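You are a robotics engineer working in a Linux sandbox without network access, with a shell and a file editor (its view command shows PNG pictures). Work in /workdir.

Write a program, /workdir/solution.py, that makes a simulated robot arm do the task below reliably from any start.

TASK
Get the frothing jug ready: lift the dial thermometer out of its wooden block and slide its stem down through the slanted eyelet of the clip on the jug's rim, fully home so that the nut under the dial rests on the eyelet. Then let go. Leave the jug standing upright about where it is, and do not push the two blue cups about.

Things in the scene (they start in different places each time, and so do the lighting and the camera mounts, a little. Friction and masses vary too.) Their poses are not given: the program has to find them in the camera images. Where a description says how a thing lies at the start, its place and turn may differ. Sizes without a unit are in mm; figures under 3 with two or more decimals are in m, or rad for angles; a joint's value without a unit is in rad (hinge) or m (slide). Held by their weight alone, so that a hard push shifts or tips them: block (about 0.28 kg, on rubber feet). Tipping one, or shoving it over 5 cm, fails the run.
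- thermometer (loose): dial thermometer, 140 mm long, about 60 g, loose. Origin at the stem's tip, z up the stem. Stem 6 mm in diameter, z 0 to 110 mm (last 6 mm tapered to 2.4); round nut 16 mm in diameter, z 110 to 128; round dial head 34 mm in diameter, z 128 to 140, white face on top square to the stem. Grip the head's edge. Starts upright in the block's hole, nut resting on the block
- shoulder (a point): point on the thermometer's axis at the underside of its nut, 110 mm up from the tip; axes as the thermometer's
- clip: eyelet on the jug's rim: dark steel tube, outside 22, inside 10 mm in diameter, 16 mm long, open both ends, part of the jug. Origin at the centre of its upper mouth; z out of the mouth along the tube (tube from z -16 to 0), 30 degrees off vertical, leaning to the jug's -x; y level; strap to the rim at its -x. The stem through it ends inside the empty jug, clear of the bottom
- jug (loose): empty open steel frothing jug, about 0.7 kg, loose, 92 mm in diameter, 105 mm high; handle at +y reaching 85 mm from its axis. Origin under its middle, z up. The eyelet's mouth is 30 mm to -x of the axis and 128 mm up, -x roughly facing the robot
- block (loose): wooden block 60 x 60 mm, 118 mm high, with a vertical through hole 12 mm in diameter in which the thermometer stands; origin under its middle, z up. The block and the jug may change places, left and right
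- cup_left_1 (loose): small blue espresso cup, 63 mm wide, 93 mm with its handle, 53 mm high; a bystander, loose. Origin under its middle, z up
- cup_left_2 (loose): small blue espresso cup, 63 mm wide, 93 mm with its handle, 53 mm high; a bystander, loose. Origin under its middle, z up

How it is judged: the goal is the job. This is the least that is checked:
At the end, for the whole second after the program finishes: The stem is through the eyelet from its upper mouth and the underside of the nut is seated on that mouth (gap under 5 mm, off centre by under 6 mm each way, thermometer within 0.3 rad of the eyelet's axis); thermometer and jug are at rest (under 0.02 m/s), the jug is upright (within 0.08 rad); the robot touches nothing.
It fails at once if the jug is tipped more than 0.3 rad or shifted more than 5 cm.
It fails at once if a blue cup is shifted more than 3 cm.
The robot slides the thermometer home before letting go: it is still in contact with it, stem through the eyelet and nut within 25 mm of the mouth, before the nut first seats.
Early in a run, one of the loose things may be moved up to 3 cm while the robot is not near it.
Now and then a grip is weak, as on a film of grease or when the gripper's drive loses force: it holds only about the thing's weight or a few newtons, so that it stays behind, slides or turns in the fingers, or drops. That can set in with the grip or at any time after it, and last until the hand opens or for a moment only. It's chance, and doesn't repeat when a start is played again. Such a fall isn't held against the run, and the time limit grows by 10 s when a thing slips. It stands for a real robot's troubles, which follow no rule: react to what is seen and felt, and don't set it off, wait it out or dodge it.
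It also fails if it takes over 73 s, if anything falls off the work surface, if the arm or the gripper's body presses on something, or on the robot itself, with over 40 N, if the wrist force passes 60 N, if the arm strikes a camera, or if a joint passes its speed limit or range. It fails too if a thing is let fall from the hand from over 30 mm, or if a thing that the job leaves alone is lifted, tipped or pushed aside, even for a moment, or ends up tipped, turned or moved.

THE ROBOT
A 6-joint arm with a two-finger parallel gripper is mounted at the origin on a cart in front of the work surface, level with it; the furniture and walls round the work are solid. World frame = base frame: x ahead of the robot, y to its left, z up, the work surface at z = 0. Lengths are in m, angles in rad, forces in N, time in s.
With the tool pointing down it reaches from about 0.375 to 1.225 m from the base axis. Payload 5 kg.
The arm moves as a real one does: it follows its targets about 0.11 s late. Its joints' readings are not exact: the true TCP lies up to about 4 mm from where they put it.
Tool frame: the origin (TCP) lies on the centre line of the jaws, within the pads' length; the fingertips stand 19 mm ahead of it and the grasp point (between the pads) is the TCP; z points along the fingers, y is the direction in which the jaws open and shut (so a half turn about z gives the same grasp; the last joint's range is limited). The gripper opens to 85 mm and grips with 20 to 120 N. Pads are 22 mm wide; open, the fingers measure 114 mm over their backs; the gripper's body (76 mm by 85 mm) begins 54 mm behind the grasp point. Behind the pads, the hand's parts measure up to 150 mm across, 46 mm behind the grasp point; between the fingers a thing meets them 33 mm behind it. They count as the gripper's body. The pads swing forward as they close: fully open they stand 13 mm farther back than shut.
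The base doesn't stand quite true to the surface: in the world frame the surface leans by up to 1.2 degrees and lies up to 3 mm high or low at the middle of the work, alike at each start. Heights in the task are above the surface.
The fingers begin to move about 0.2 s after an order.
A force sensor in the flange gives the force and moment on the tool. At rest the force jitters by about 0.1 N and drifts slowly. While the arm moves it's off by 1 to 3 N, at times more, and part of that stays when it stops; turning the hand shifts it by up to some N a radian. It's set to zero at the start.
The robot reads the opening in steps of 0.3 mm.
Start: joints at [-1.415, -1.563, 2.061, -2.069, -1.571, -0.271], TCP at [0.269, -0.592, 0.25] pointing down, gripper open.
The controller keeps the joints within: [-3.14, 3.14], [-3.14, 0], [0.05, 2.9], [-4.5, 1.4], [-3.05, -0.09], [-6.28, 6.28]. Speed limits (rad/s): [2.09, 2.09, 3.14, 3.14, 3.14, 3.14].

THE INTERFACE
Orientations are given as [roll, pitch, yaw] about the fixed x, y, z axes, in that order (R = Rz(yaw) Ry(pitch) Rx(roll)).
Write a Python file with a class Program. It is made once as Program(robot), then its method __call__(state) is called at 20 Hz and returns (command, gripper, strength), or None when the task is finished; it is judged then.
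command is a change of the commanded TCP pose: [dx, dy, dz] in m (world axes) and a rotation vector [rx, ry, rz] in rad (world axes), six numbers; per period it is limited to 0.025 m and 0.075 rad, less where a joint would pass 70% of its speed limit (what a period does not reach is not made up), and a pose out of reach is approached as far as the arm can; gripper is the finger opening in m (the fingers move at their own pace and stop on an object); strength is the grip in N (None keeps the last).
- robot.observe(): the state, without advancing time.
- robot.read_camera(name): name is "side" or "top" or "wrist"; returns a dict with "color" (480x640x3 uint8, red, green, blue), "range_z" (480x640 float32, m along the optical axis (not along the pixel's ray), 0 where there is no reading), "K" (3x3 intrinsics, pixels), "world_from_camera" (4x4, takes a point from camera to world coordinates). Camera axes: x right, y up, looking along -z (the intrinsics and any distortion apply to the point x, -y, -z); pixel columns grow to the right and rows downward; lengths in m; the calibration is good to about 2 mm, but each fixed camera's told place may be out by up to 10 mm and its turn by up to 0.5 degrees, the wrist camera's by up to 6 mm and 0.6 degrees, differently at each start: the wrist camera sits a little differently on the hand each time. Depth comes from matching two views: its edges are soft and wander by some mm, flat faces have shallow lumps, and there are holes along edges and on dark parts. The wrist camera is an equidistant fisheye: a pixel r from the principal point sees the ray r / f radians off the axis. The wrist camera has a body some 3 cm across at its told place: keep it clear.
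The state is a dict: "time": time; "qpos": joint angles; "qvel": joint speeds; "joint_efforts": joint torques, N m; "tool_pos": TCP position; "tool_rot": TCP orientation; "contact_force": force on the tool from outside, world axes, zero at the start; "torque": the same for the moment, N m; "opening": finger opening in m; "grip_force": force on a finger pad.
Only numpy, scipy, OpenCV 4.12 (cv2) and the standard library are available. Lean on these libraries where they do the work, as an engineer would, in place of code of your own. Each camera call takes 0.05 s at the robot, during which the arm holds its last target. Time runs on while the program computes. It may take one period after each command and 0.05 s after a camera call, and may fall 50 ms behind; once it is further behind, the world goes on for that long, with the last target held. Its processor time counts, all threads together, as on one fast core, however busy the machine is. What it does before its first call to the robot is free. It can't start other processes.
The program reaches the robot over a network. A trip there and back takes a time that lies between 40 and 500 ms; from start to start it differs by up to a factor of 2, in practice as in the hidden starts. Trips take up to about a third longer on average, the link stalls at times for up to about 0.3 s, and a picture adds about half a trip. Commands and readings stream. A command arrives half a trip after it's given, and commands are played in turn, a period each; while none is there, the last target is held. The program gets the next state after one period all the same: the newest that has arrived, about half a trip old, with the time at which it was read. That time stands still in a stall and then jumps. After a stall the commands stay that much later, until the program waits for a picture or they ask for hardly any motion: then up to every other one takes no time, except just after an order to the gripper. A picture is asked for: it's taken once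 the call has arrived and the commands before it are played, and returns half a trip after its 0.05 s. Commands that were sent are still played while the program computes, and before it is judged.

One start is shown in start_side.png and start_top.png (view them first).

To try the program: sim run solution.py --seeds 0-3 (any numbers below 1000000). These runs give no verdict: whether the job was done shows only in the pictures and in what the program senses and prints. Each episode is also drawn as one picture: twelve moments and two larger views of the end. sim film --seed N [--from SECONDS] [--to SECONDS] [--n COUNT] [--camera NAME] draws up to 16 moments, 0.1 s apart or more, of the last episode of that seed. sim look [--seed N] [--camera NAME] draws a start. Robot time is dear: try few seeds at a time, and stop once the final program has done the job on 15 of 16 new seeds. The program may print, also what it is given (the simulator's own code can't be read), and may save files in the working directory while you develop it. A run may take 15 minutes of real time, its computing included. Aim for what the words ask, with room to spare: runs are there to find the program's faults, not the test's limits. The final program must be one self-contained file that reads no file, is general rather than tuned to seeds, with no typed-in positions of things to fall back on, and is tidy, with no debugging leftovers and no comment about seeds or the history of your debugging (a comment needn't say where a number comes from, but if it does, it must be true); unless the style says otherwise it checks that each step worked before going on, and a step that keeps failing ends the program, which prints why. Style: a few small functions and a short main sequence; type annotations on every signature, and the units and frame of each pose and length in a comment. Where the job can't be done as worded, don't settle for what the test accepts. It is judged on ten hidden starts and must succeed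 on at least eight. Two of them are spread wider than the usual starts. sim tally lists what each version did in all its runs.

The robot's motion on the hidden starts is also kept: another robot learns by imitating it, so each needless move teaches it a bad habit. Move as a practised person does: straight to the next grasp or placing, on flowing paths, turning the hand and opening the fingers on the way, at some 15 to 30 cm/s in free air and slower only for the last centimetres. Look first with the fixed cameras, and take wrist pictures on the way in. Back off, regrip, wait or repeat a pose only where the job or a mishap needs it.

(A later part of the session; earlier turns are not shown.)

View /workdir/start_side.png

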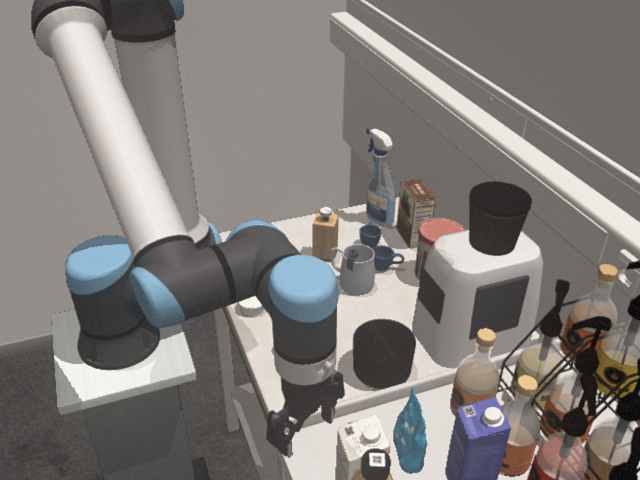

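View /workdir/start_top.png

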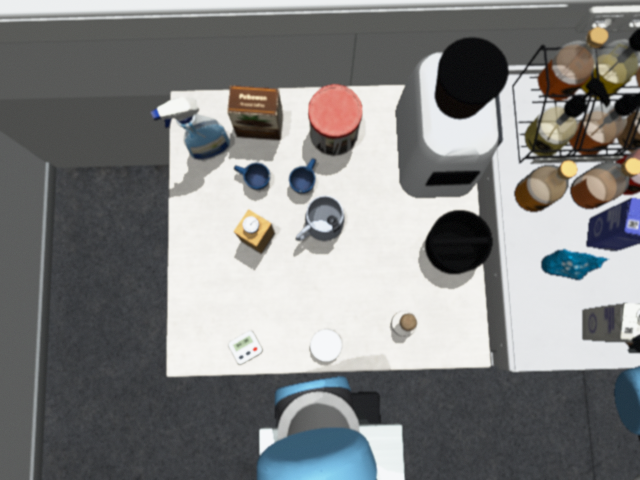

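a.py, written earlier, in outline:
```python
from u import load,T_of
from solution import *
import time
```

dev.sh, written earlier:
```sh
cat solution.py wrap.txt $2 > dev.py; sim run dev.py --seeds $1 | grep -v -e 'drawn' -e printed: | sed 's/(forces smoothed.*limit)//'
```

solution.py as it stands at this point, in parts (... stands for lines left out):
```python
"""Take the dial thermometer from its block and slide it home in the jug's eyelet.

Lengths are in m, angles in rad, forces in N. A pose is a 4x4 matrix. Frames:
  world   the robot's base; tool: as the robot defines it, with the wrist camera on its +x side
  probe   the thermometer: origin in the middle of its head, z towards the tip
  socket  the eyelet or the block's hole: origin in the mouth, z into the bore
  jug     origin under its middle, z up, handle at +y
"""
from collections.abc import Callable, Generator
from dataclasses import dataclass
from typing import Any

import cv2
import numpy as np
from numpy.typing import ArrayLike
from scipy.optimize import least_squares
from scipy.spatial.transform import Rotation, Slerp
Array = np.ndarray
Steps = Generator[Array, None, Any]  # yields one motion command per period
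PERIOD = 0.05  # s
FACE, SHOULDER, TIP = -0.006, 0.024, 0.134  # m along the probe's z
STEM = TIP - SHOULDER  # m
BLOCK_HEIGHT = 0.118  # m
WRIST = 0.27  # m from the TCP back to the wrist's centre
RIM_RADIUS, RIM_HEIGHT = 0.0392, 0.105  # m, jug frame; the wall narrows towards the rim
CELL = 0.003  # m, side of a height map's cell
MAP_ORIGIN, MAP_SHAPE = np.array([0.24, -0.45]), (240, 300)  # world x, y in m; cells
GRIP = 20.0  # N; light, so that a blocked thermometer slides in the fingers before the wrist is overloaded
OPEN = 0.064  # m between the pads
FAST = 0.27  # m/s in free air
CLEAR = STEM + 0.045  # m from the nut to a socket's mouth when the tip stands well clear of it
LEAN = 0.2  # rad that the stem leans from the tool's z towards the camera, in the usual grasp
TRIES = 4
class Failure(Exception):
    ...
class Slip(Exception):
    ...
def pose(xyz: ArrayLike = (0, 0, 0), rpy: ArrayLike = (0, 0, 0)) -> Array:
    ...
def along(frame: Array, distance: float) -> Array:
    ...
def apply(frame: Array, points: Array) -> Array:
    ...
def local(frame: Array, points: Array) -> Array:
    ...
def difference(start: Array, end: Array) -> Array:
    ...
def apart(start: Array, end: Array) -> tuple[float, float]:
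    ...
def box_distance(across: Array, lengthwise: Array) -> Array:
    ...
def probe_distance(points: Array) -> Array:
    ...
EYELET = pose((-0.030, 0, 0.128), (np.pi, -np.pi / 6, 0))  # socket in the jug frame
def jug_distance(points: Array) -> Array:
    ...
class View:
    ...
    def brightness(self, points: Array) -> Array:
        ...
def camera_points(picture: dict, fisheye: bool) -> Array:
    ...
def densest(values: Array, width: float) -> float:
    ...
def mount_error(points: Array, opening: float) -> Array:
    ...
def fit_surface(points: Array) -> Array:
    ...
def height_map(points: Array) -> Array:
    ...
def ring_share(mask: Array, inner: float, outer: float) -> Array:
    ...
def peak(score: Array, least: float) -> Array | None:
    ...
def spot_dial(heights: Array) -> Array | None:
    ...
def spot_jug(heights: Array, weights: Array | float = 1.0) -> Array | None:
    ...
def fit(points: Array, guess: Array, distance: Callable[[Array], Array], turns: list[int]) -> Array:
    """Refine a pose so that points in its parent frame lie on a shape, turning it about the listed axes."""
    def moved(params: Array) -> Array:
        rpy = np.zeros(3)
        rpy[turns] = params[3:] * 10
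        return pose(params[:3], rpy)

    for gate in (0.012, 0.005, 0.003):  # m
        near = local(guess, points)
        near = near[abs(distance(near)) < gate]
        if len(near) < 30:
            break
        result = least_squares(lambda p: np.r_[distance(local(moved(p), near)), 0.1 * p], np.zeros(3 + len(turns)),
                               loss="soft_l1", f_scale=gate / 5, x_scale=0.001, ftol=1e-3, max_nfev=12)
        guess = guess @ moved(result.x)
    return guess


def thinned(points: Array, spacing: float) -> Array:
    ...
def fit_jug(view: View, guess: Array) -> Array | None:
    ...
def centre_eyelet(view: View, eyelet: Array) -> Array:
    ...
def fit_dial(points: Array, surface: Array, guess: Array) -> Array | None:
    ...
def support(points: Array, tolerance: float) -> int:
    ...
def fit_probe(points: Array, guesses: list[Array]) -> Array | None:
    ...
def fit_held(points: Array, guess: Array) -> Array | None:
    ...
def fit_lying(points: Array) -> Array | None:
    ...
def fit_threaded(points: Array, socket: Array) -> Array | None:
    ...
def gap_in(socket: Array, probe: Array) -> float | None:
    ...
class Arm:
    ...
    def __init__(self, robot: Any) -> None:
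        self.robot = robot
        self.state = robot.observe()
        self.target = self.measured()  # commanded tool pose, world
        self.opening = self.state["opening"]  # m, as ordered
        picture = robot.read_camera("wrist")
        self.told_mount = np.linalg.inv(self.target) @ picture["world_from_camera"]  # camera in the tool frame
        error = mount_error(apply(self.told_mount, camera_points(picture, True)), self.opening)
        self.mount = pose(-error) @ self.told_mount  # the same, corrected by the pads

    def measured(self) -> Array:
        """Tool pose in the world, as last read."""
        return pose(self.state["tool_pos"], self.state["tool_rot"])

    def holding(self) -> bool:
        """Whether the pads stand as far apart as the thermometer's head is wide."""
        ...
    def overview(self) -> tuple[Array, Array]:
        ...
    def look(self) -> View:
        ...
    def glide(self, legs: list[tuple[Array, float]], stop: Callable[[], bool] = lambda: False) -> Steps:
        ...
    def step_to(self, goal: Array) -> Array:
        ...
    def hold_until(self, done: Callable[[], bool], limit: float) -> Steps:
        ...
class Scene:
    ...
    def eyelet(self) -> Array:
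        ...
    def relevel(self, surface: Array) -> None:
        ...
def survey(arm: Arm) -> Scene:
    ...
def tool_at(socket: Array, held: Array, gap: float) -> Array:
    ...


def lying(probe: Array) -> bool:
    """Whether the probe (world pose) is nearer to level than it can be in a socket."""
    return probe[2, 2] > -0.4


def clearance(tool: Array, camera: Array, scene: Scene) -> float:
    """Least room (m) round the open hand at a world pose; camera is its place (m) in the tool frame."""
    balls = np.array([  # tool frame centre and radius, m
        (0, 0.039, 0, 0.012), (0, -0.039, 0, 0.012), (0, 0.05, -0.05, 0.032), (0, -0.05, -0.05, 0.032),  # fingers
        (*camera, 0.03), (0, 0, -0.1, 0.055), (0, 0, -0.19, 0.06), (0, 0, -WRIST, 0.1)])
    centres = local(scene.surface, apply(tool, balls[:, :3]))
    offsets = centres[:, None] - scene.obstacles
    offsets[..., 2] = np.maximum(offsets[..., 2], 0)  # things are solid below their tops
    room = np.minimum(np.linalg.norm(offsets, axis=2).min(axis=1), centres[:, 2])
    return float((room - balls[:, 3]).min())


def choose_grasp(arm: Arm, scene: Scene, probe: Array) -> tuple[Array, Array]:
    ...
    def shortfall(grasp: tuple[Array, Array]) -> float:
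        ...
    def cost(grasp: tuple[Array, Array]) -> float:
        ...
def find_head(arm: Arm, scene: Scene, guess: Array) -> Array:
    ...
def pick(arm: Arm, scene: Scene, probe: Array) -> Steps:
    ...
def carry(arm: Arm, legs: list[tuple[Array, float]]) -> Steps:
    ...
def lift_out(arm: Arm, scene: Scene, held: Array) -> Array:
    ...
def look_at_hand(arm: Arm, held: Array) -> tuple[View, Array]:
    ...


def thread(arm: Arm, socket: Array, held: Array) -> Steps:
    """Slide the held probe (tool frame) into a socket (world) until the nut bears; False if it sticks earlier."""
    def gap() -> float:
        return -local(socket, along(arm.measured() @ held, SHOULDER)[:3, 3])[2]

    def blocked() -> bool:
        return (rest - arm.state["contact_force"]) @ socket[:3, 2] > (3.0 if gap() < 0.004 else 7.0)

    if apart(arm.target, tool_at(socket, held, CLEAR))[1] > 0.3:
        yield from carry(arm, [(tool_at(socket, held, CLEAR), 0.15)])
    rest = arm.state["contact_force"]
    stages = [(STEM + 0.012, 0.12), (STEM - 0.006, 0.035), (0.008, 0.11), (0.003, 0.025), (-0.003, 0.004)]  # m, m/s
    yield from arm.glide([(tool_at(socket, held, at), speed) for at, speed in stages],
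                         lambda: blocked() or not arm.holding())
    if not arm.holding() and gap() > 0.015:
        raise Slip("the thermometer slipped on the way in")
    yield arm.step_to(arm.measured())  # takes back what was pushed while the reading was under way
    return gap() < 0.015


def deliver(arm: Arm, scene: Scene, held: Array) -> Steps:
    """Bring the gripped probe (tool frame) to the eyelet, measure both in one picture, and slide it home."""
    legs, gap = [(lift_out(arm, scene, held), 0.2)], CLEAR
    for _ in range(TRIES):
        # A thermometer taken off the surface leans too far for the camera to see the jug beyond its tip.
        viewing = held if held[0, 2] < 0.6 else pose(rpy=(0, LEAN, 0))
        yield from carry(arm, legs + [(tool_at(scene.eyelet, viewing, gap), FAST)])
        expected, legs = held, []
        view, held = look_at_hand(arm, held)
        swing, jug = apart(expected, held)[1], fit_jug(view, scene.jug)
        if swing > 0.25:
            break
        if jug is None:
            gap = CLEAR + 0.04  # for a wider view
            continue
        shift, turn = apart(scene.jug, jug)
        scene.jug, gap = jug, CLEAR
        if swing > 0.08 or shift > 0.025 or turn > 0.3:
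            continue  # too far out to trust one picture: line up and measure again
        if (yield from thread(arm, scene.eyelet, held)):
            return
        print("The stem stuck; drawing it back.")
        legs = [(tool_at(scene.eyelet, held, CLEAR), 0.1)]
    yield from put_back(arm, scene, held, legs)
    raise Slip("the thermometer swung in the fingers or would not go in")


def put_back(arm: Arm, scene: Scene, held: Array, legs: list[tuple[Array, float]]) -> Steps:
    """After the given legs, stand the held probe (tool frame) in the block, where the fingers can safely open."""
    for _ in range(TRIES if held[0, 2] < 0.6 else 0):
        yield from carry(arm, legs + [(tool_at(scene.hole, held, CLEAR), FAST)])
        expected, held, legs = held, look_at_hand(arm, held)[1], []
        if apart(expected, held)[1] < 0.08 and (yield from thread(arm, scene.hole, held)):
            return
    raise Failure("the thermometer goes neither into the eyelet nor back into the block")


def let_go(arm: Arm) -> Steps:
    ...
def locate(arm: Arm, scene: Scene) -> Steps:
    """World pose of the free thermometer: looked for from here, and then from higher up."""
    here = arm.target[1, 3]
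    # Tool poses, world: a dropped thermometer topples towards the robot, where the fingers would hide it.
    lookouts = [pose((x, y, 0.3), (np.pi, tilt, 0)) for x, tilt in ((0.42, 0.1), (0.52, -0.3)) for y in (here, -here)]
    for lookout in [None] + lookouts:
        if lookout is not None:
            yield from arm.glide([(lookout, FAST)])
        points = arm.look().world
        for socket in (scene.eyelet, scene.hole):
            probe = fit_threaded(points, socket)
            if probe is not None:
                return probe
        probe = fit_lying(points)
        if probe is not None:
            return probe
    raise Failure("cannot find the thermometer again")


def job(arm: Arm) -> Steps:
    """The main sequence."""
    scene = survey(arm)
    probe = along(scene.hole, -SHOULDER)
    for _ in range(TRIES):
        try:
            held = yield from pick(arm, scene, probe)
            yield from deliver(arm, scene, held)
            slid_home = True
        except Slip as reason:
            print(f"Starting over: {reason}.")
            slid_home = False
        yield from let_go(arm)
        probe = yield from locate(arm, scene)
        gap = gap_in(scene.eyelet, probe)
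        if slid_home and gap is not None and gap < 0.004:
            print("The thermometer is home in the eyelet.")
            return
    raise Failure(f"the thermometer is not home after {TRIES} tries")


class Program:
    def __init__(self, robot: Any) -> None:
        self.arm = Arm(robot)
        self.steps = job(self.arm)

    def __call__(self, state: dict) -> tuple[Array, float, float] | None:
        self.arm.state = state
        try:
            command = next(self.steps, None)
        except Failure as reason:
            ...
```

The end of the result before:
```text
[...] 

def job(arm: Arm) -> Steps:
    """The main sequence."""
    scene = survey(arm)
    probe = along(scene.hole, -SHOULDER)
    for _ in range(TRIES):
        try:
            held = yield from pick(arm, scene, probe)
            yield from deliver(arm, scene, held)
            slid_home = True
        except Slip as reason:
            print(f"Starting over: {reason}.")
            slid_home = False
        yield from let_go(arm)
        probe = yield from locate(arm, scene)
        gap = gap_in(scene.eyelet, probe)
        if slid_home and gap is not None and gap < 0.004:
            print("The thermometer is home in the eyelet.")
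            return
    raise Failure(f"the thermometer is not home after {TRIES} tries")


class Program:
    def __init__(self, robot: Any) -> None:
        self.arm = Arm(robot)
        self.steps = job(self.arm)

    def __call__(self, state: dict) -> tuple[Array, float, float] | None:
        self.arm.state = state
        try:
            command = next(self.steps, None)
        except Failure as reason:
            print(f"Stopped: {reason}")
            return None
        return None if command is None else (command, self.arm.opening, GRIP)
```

```bash
cd /workdir; python3 - <<'E'
s=open('solution.py').read()
def rep(a,b):
    global s
    assert s.count(a)==1,a
    s=s.replace(a,b)
def between(a,b,new):
    global s
    i=s.index(a);j=s.index(b,i);s=s[:i]+new+s[j:]
between('        picture = robot.read_camera("wrist")\n',"    def measured",'''        self.told_mount = self.mount = np.eye(4)  # wrist camera in the tool frame: as told, and as measured

    def calibrate(self) -> None:
        """Find how the wrist camera sits on the hand from its view of the pads; the arm is still, the hand open."""
        picture = self.robot.read_camera("wrist")
        self.told_mount = np.linalg.inv(self.target) @ picture["world_from_camera"]
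        error = mount_error(apply(self.told_mount, camera_points(picture, True)), self.opening)
        self.mount = pose(-error) @ self.told_mount

''')
rep('''    """The main sequence."""
''','''    """The main sequence."""
    arm.calibrate()
''')
rep('''        # A thermometer taken off the surface leans too far for the camera to see the jug beyond its tip.
        viewing = held if held[0, 2] < 0.6 else pose(rpy=(0, LEAN, 0))
''','''        viewing = pose(rpy=(0, LEAN, 0)) if crosswise(held) else held  # keeps the jug in the picture
''')
rep('''def clearance(''','''def crosswise(held: Array) -> bool:
    """Whether the probe (tool frame) lies across the fingers, as it does when taken off the surface."""
    return held[0, 2] > 0.6


def clearance(''')
rep("    for _ in range(TRIES if held[0, 2] < 0.6 else 0):\n",'''    if crosswise(held):
        raise Failure("the thermometer will not go in, and cannot be stood in the block with this grip")
    for _ in range(TRIES):
''')
rep('''            yield from arm.glide([(lookout, FAST)])
''','''            raised = pose((0, 0, max(0.25 - arm.target[2, 3], 0))) @ arm.target
            yield from arm.glide([(raised, FAST), (lookout, FAST)])
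''')
rep('''    def gap() -> float:
''','''    def gap() -> float:
        """Distance (m) still to go, along the bore."""
''')
rep('''    def blocked() -> bool:
''','''    def blocked() -> bool:
        """Whether something pushes back; the sensor is noisier before the last, slow millimetres."""
''')
rep('''    stages = [(STEM + 0.012, 0.12), (STEM - 0.006, 0.035), (0.008, 0.11), (0.003, 0.025), (-0.003, 0.004)]  # m, m/s
''','''    # Gap (m) and speed (m/s): line up, ease the tip in, slide, and feel for the seat.
    stages = [(STEM + 0.012, 0.12), (STEM - 0.006, 0.035), (0.008, 0.11), (0.003, 0.025), (-0.003, 0.004)]
''')
rep('''  world   the robot's base; tool: as the robot defines it, with the wrist camera on its +x side
''','''  world   the robot's base
  surface the work surface: nearly the world frame, but z is the height above the surface
  tool    as the robot defines it; the wrist camera is on its +x side
''')
rep("    def moved(params: Array) -> Array:\n","    def moved(params: Array) -> Array:\n        \"\"\"Pose in the guess's frame from a shift (m) and turns, given as arcs (m) at 0.1 m radius.\"\"\"\n")
rep('class Program:\n','class Program:\n    """Plays the main sequence, one command per call."""\n\n')
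rep("TRIES = 4\n","TRIES = 4  # for each step that can be repeated\n")
open('solution.py','w').write(s)
E
awk 'length>120' solution.py; grep -n print solution.py; sim run solution.py --seeds 100-115 | grep -v -e drawn -e printed: | sed 's/(forces smoothed.*limit)//'; sim tally | tail -3
python3 -c "
import cv2,glob,numpy as np
a=[cv2.imread(glob.glob(f'pics/film_*_{s}.png')[-1])[675:,:600][60:360,110:460] for s in range(100,116)]
cv2.imwrite('m.png',cv2.resize(np.vstack([np.hstack(a[i:i+4]) for i in range(0,16,4)]),None,fx=1.35,fy=1.35))"
```

View /workdir/m.png

```text
640:        print("The stem stuck; drawing it back.")
698:            print(f"Starting over: {reason}.")
704:            print("The thermometer is home in the eyelet.")
721:            print(f"Stopped: {reason}")
seed 100: ran (15.04 s, 0.43 s of it while the program computed)
  peaks : {'wrist_N': 8.56, 'joint_speed': 0.36}
    The thermometer is home in the eyelet.
seed 101: ran (14.14 s, 0.28 s of it while the program computed)
  peaks : {'wrist_N': 9.51, 'joint_speed': 0.38}
    The thermometer is home in the eyelet.
seed 102: ran (15.22 s, 0.33 s of it while the program computed)
  peaks : {'wrist_N': 7.28, 'joint_speed': 0.51}
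    The thermometer is home in the eyelet.
seed 103: ran (22.98 s, 0.78 s of it while the program computed)
  peaks : {'wrist_N': 27.81, 'joint_speed': 0.24}
    Starting over: the thermometer slipped out of the fingers.
    The stem stuck; drawing it back.
    The thermometer is home in the eyelet.
seed 104: ran (14.11 s, 0.34 s of it while the program computed)
  peaks : {'wrist_N': 8.75, 'joint_speed': 0.57}
    The thermometer is home in the eyelet.
seed 105: ran (15.04 s, 0.42 s of it while the program computed)
  peaks : {'wrist_N': 17.06, 'joint_speed': 0.38}
    The thermometer is home in the eyelet.
seed 106: ran (15.6 s, 0.4 s of it while the program computed)
  peaks : {'wrist_N': 2.25, 'joint_speed': 0.35}
    The thermometer is home in the eyelet.
seed 107: ran (15.16 s, 0.33 s of it while the program computed)
  peaks : {'wrist_N': 7.99, 'joint_speed': 0.45}
    The thermometer is home in the eyelet.
seed 108: ran (14.98 s, 0.34 s of it while the program computed)
  peaks : {'wrist_N': 8.85, 'joint_speed': 0.43}
    The thermometer is home in the eyelet.
seed 109: ran (13.57 s, 0.35 s of it while the program computed)
  peaks : {'wrist_N': 10.93, 'joint_speed': 0.4}
    The thermometer is home in the eyelet.
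seed 110: ran (14.45 s, 0.36 s of it while the program computed)
  peaks : {'wrist_N': 11.14, 'joint_speed': 0.29}
    The thermometer is home in the eyelet.
seed 111: ran (13.98 s, 0.33 s of it while the program computed)
  peaks : {'wrist_N': 6.63, 'joint_speed': 0.41}
    The thermometer is home in the eyelet.
seed 112: ran (13.99 s, 0.35 s of it while the program computed)
  peaks : {'wrist_N': 7.55, 'joint_speed': 0.43}
    The thermometer is home in the eyelet.
seed 113: ran (14.5 s, 0.34 s of it while the program computed)
  peaks : {'wrist_N': 12.37, 'joint_speed': 0.46}
    The thermometer is home in the eyelet.
seed 114: ran (13.42 s, 0.25 s of it while the program computed)
  peaks : {'wrist_N': 8.71, 'joint_speed': 0.37}
    The thermometer is home in the eyelet.
seed 115: ran (13.67 s, 0.29 s of it while the program computed)
  peaks : {'wrist_N': 6.68, 'joint_speed': 0.29}
    The thermometer is home in the eyelet.
16 run
version 21, dev.py: 1 runs, on seeds 30; peak wrist force 10 N, highest fall 0 mm, largest shift of a thing to be left alone 1 mm
version 22, dev.py: 2 runs, on seeds 15,17; peak wrist force 10 N, highest fall 0 mm, largest shift of a thing to be left alone 1 mm
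version 23, solution.py as it stands: 16 runs, on seeds 100-115; peak wrist force 28 N, highest fall 0 mm, largest shift of a thing to be left alone 48 mm
```

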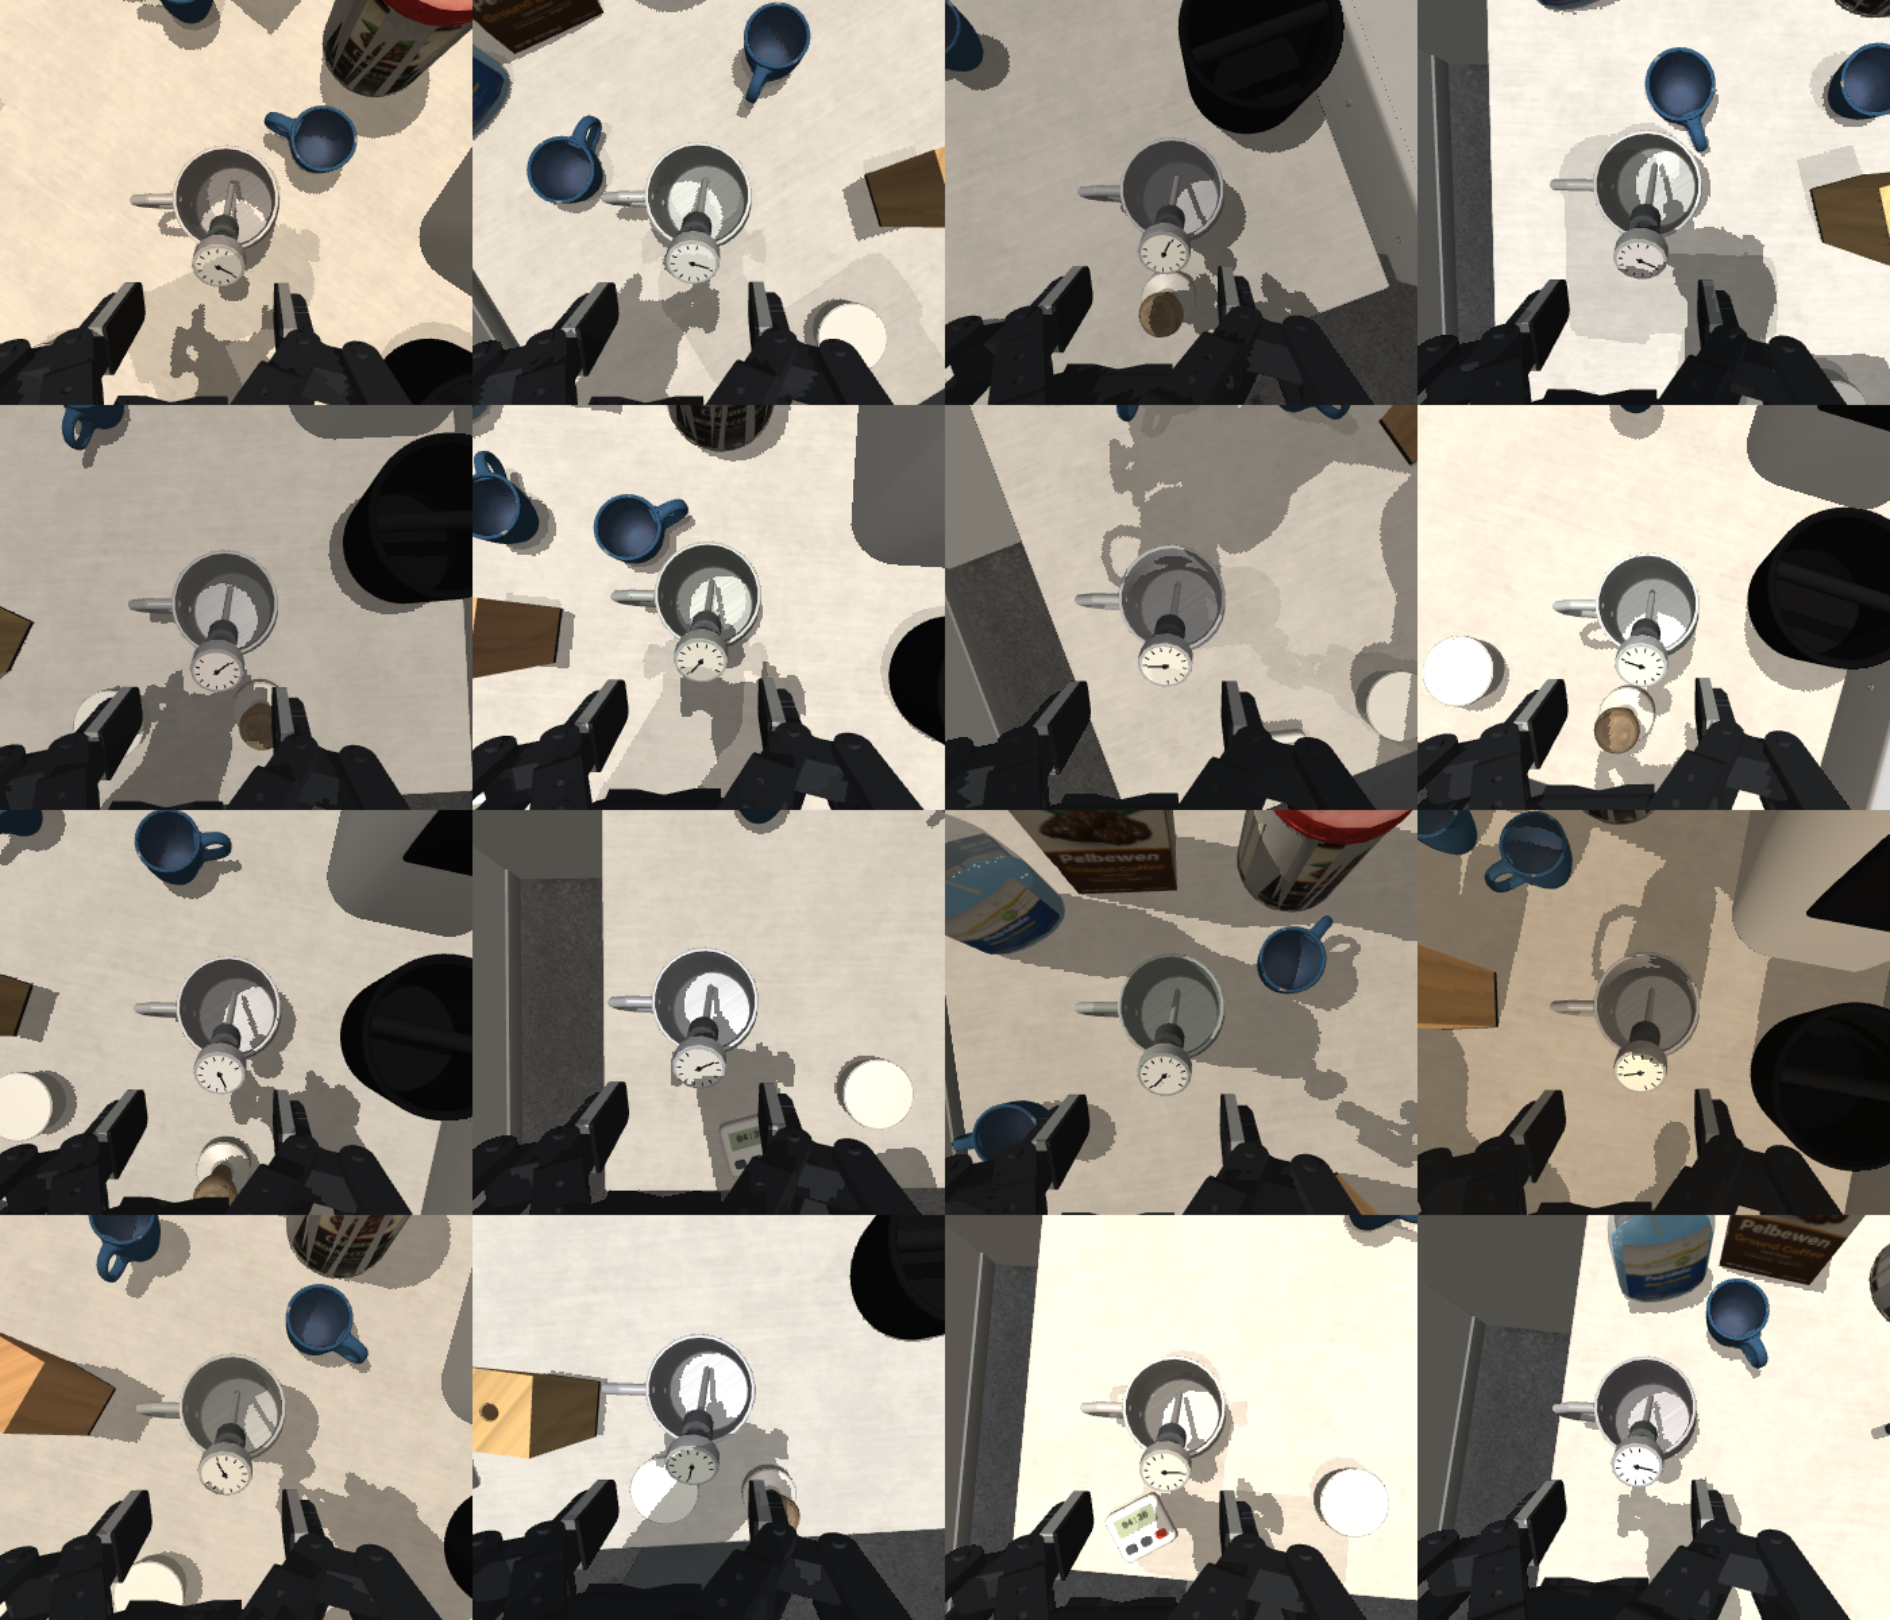

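```bash
cd /workdir; cp $(ls pics/film_*_103.png) m2.png; sim film --seed 103 --from 4.5 --to 19.5 --n 16 --camera wrist; ls -t pics | head -2; cp pics/$(ls -t pics | head -1) m.png
```

View /workdir/m.png

View /workdir/m2.png

```text
picture: /workdir/pics/part_0_103.png
part_0_103.png
film_60_115.png
```

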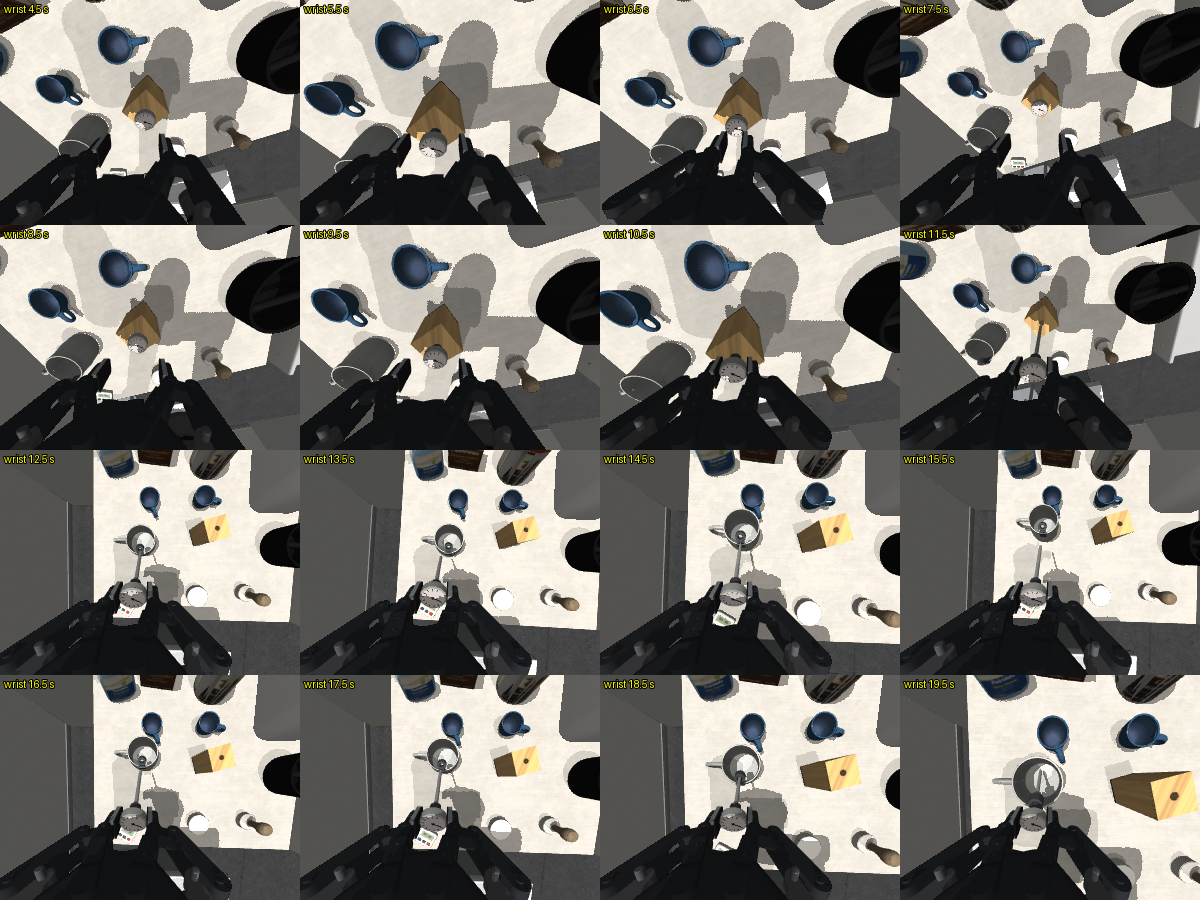

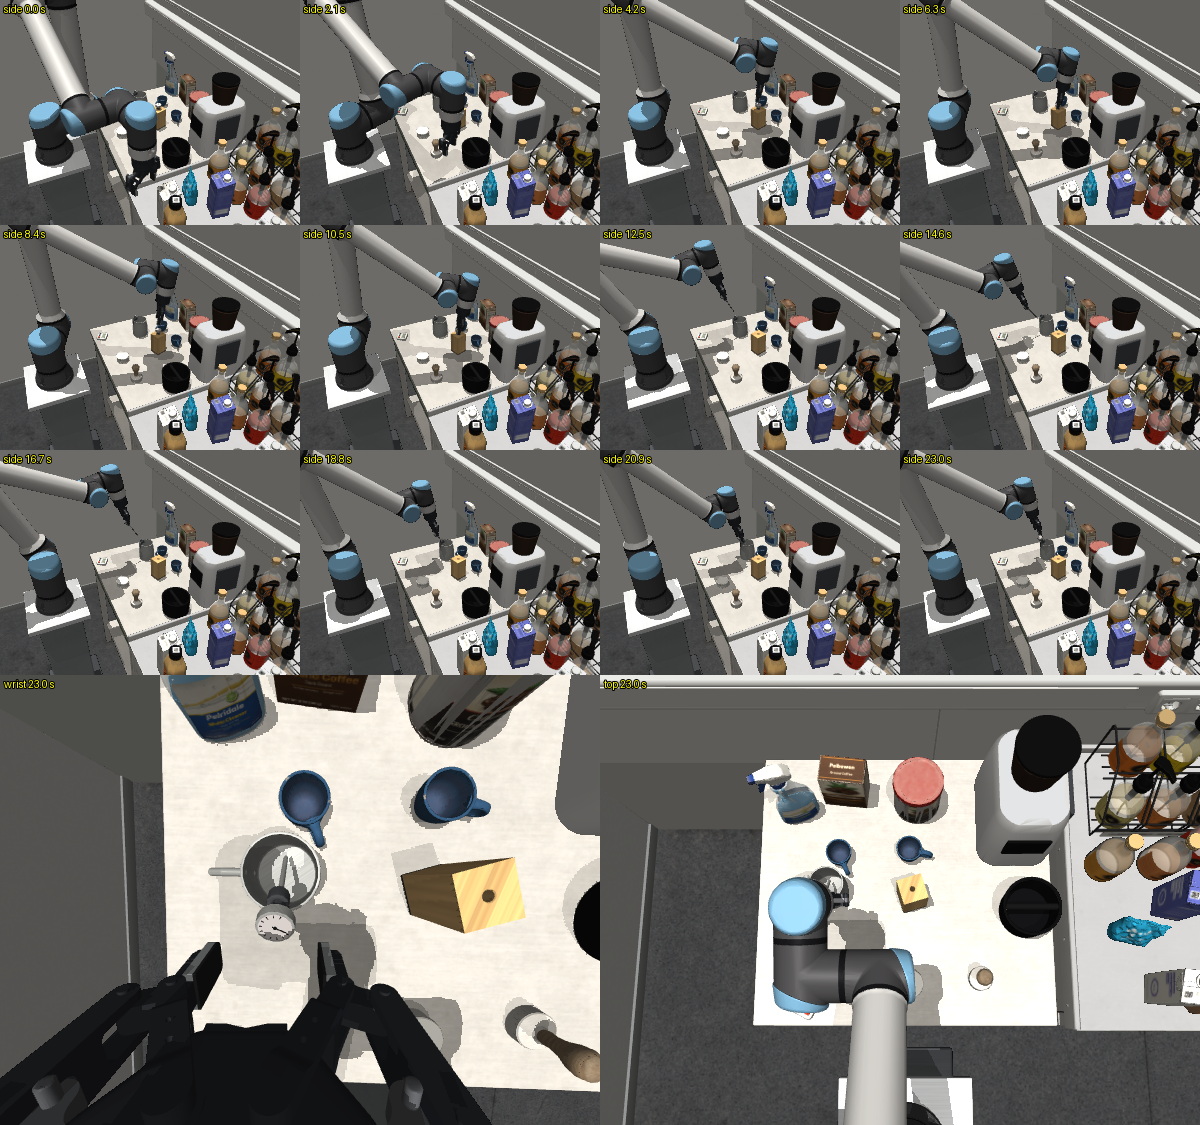

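```bash
cd /workdir; sim film --seed 103 --from 12.4 --to 15.4 --n 16 --camera wrist; cp pics/$(ls -t pics | head -1) m.png
cat > d.txt <<'E'
_fj=fit_jug;_fh=fit_held;_ce=centre_eyelet
def fit_jug(v,g):
    j=_fj(v,g);print('jug',None if j is None else (difference(g,j).round(4),j[:3,3].round(3)));return j
def fit_held(p,g):
    j=_fh(p,g);print('held',None if j is None else difference(g,j).round(4));return j
def centre_eyelet(v,g):
    j=_ce(v,g);print('edge',local(g,j[:3,3]).round(4));return j
E
cp d.txt trace.txt; bash dev.sh 103 trace.txt
```

View /workdir/m.png

```text
picture: /workdir/pics/part_1_103.png
seed 103: ran (14.68 s, 0.32 s of it while the program computed)
  peaks : {'wrist_N': 9.56, 'joint_speed': 0.24}
    held [-0.0004 -0.0002  0.0003 -0.0154 -0.0023  0.0031]
    edge [ 0.0002  0.     -0.    ]
    jug (array([-0.0102, -0.0207, -0.004 , -0.001 ,  0.0009, -0.0284]), array([ 0.548,  0.189, -0.   ]))
    The thermometer is home in the eyelet.
    log 1799216836591775469
1 run
```

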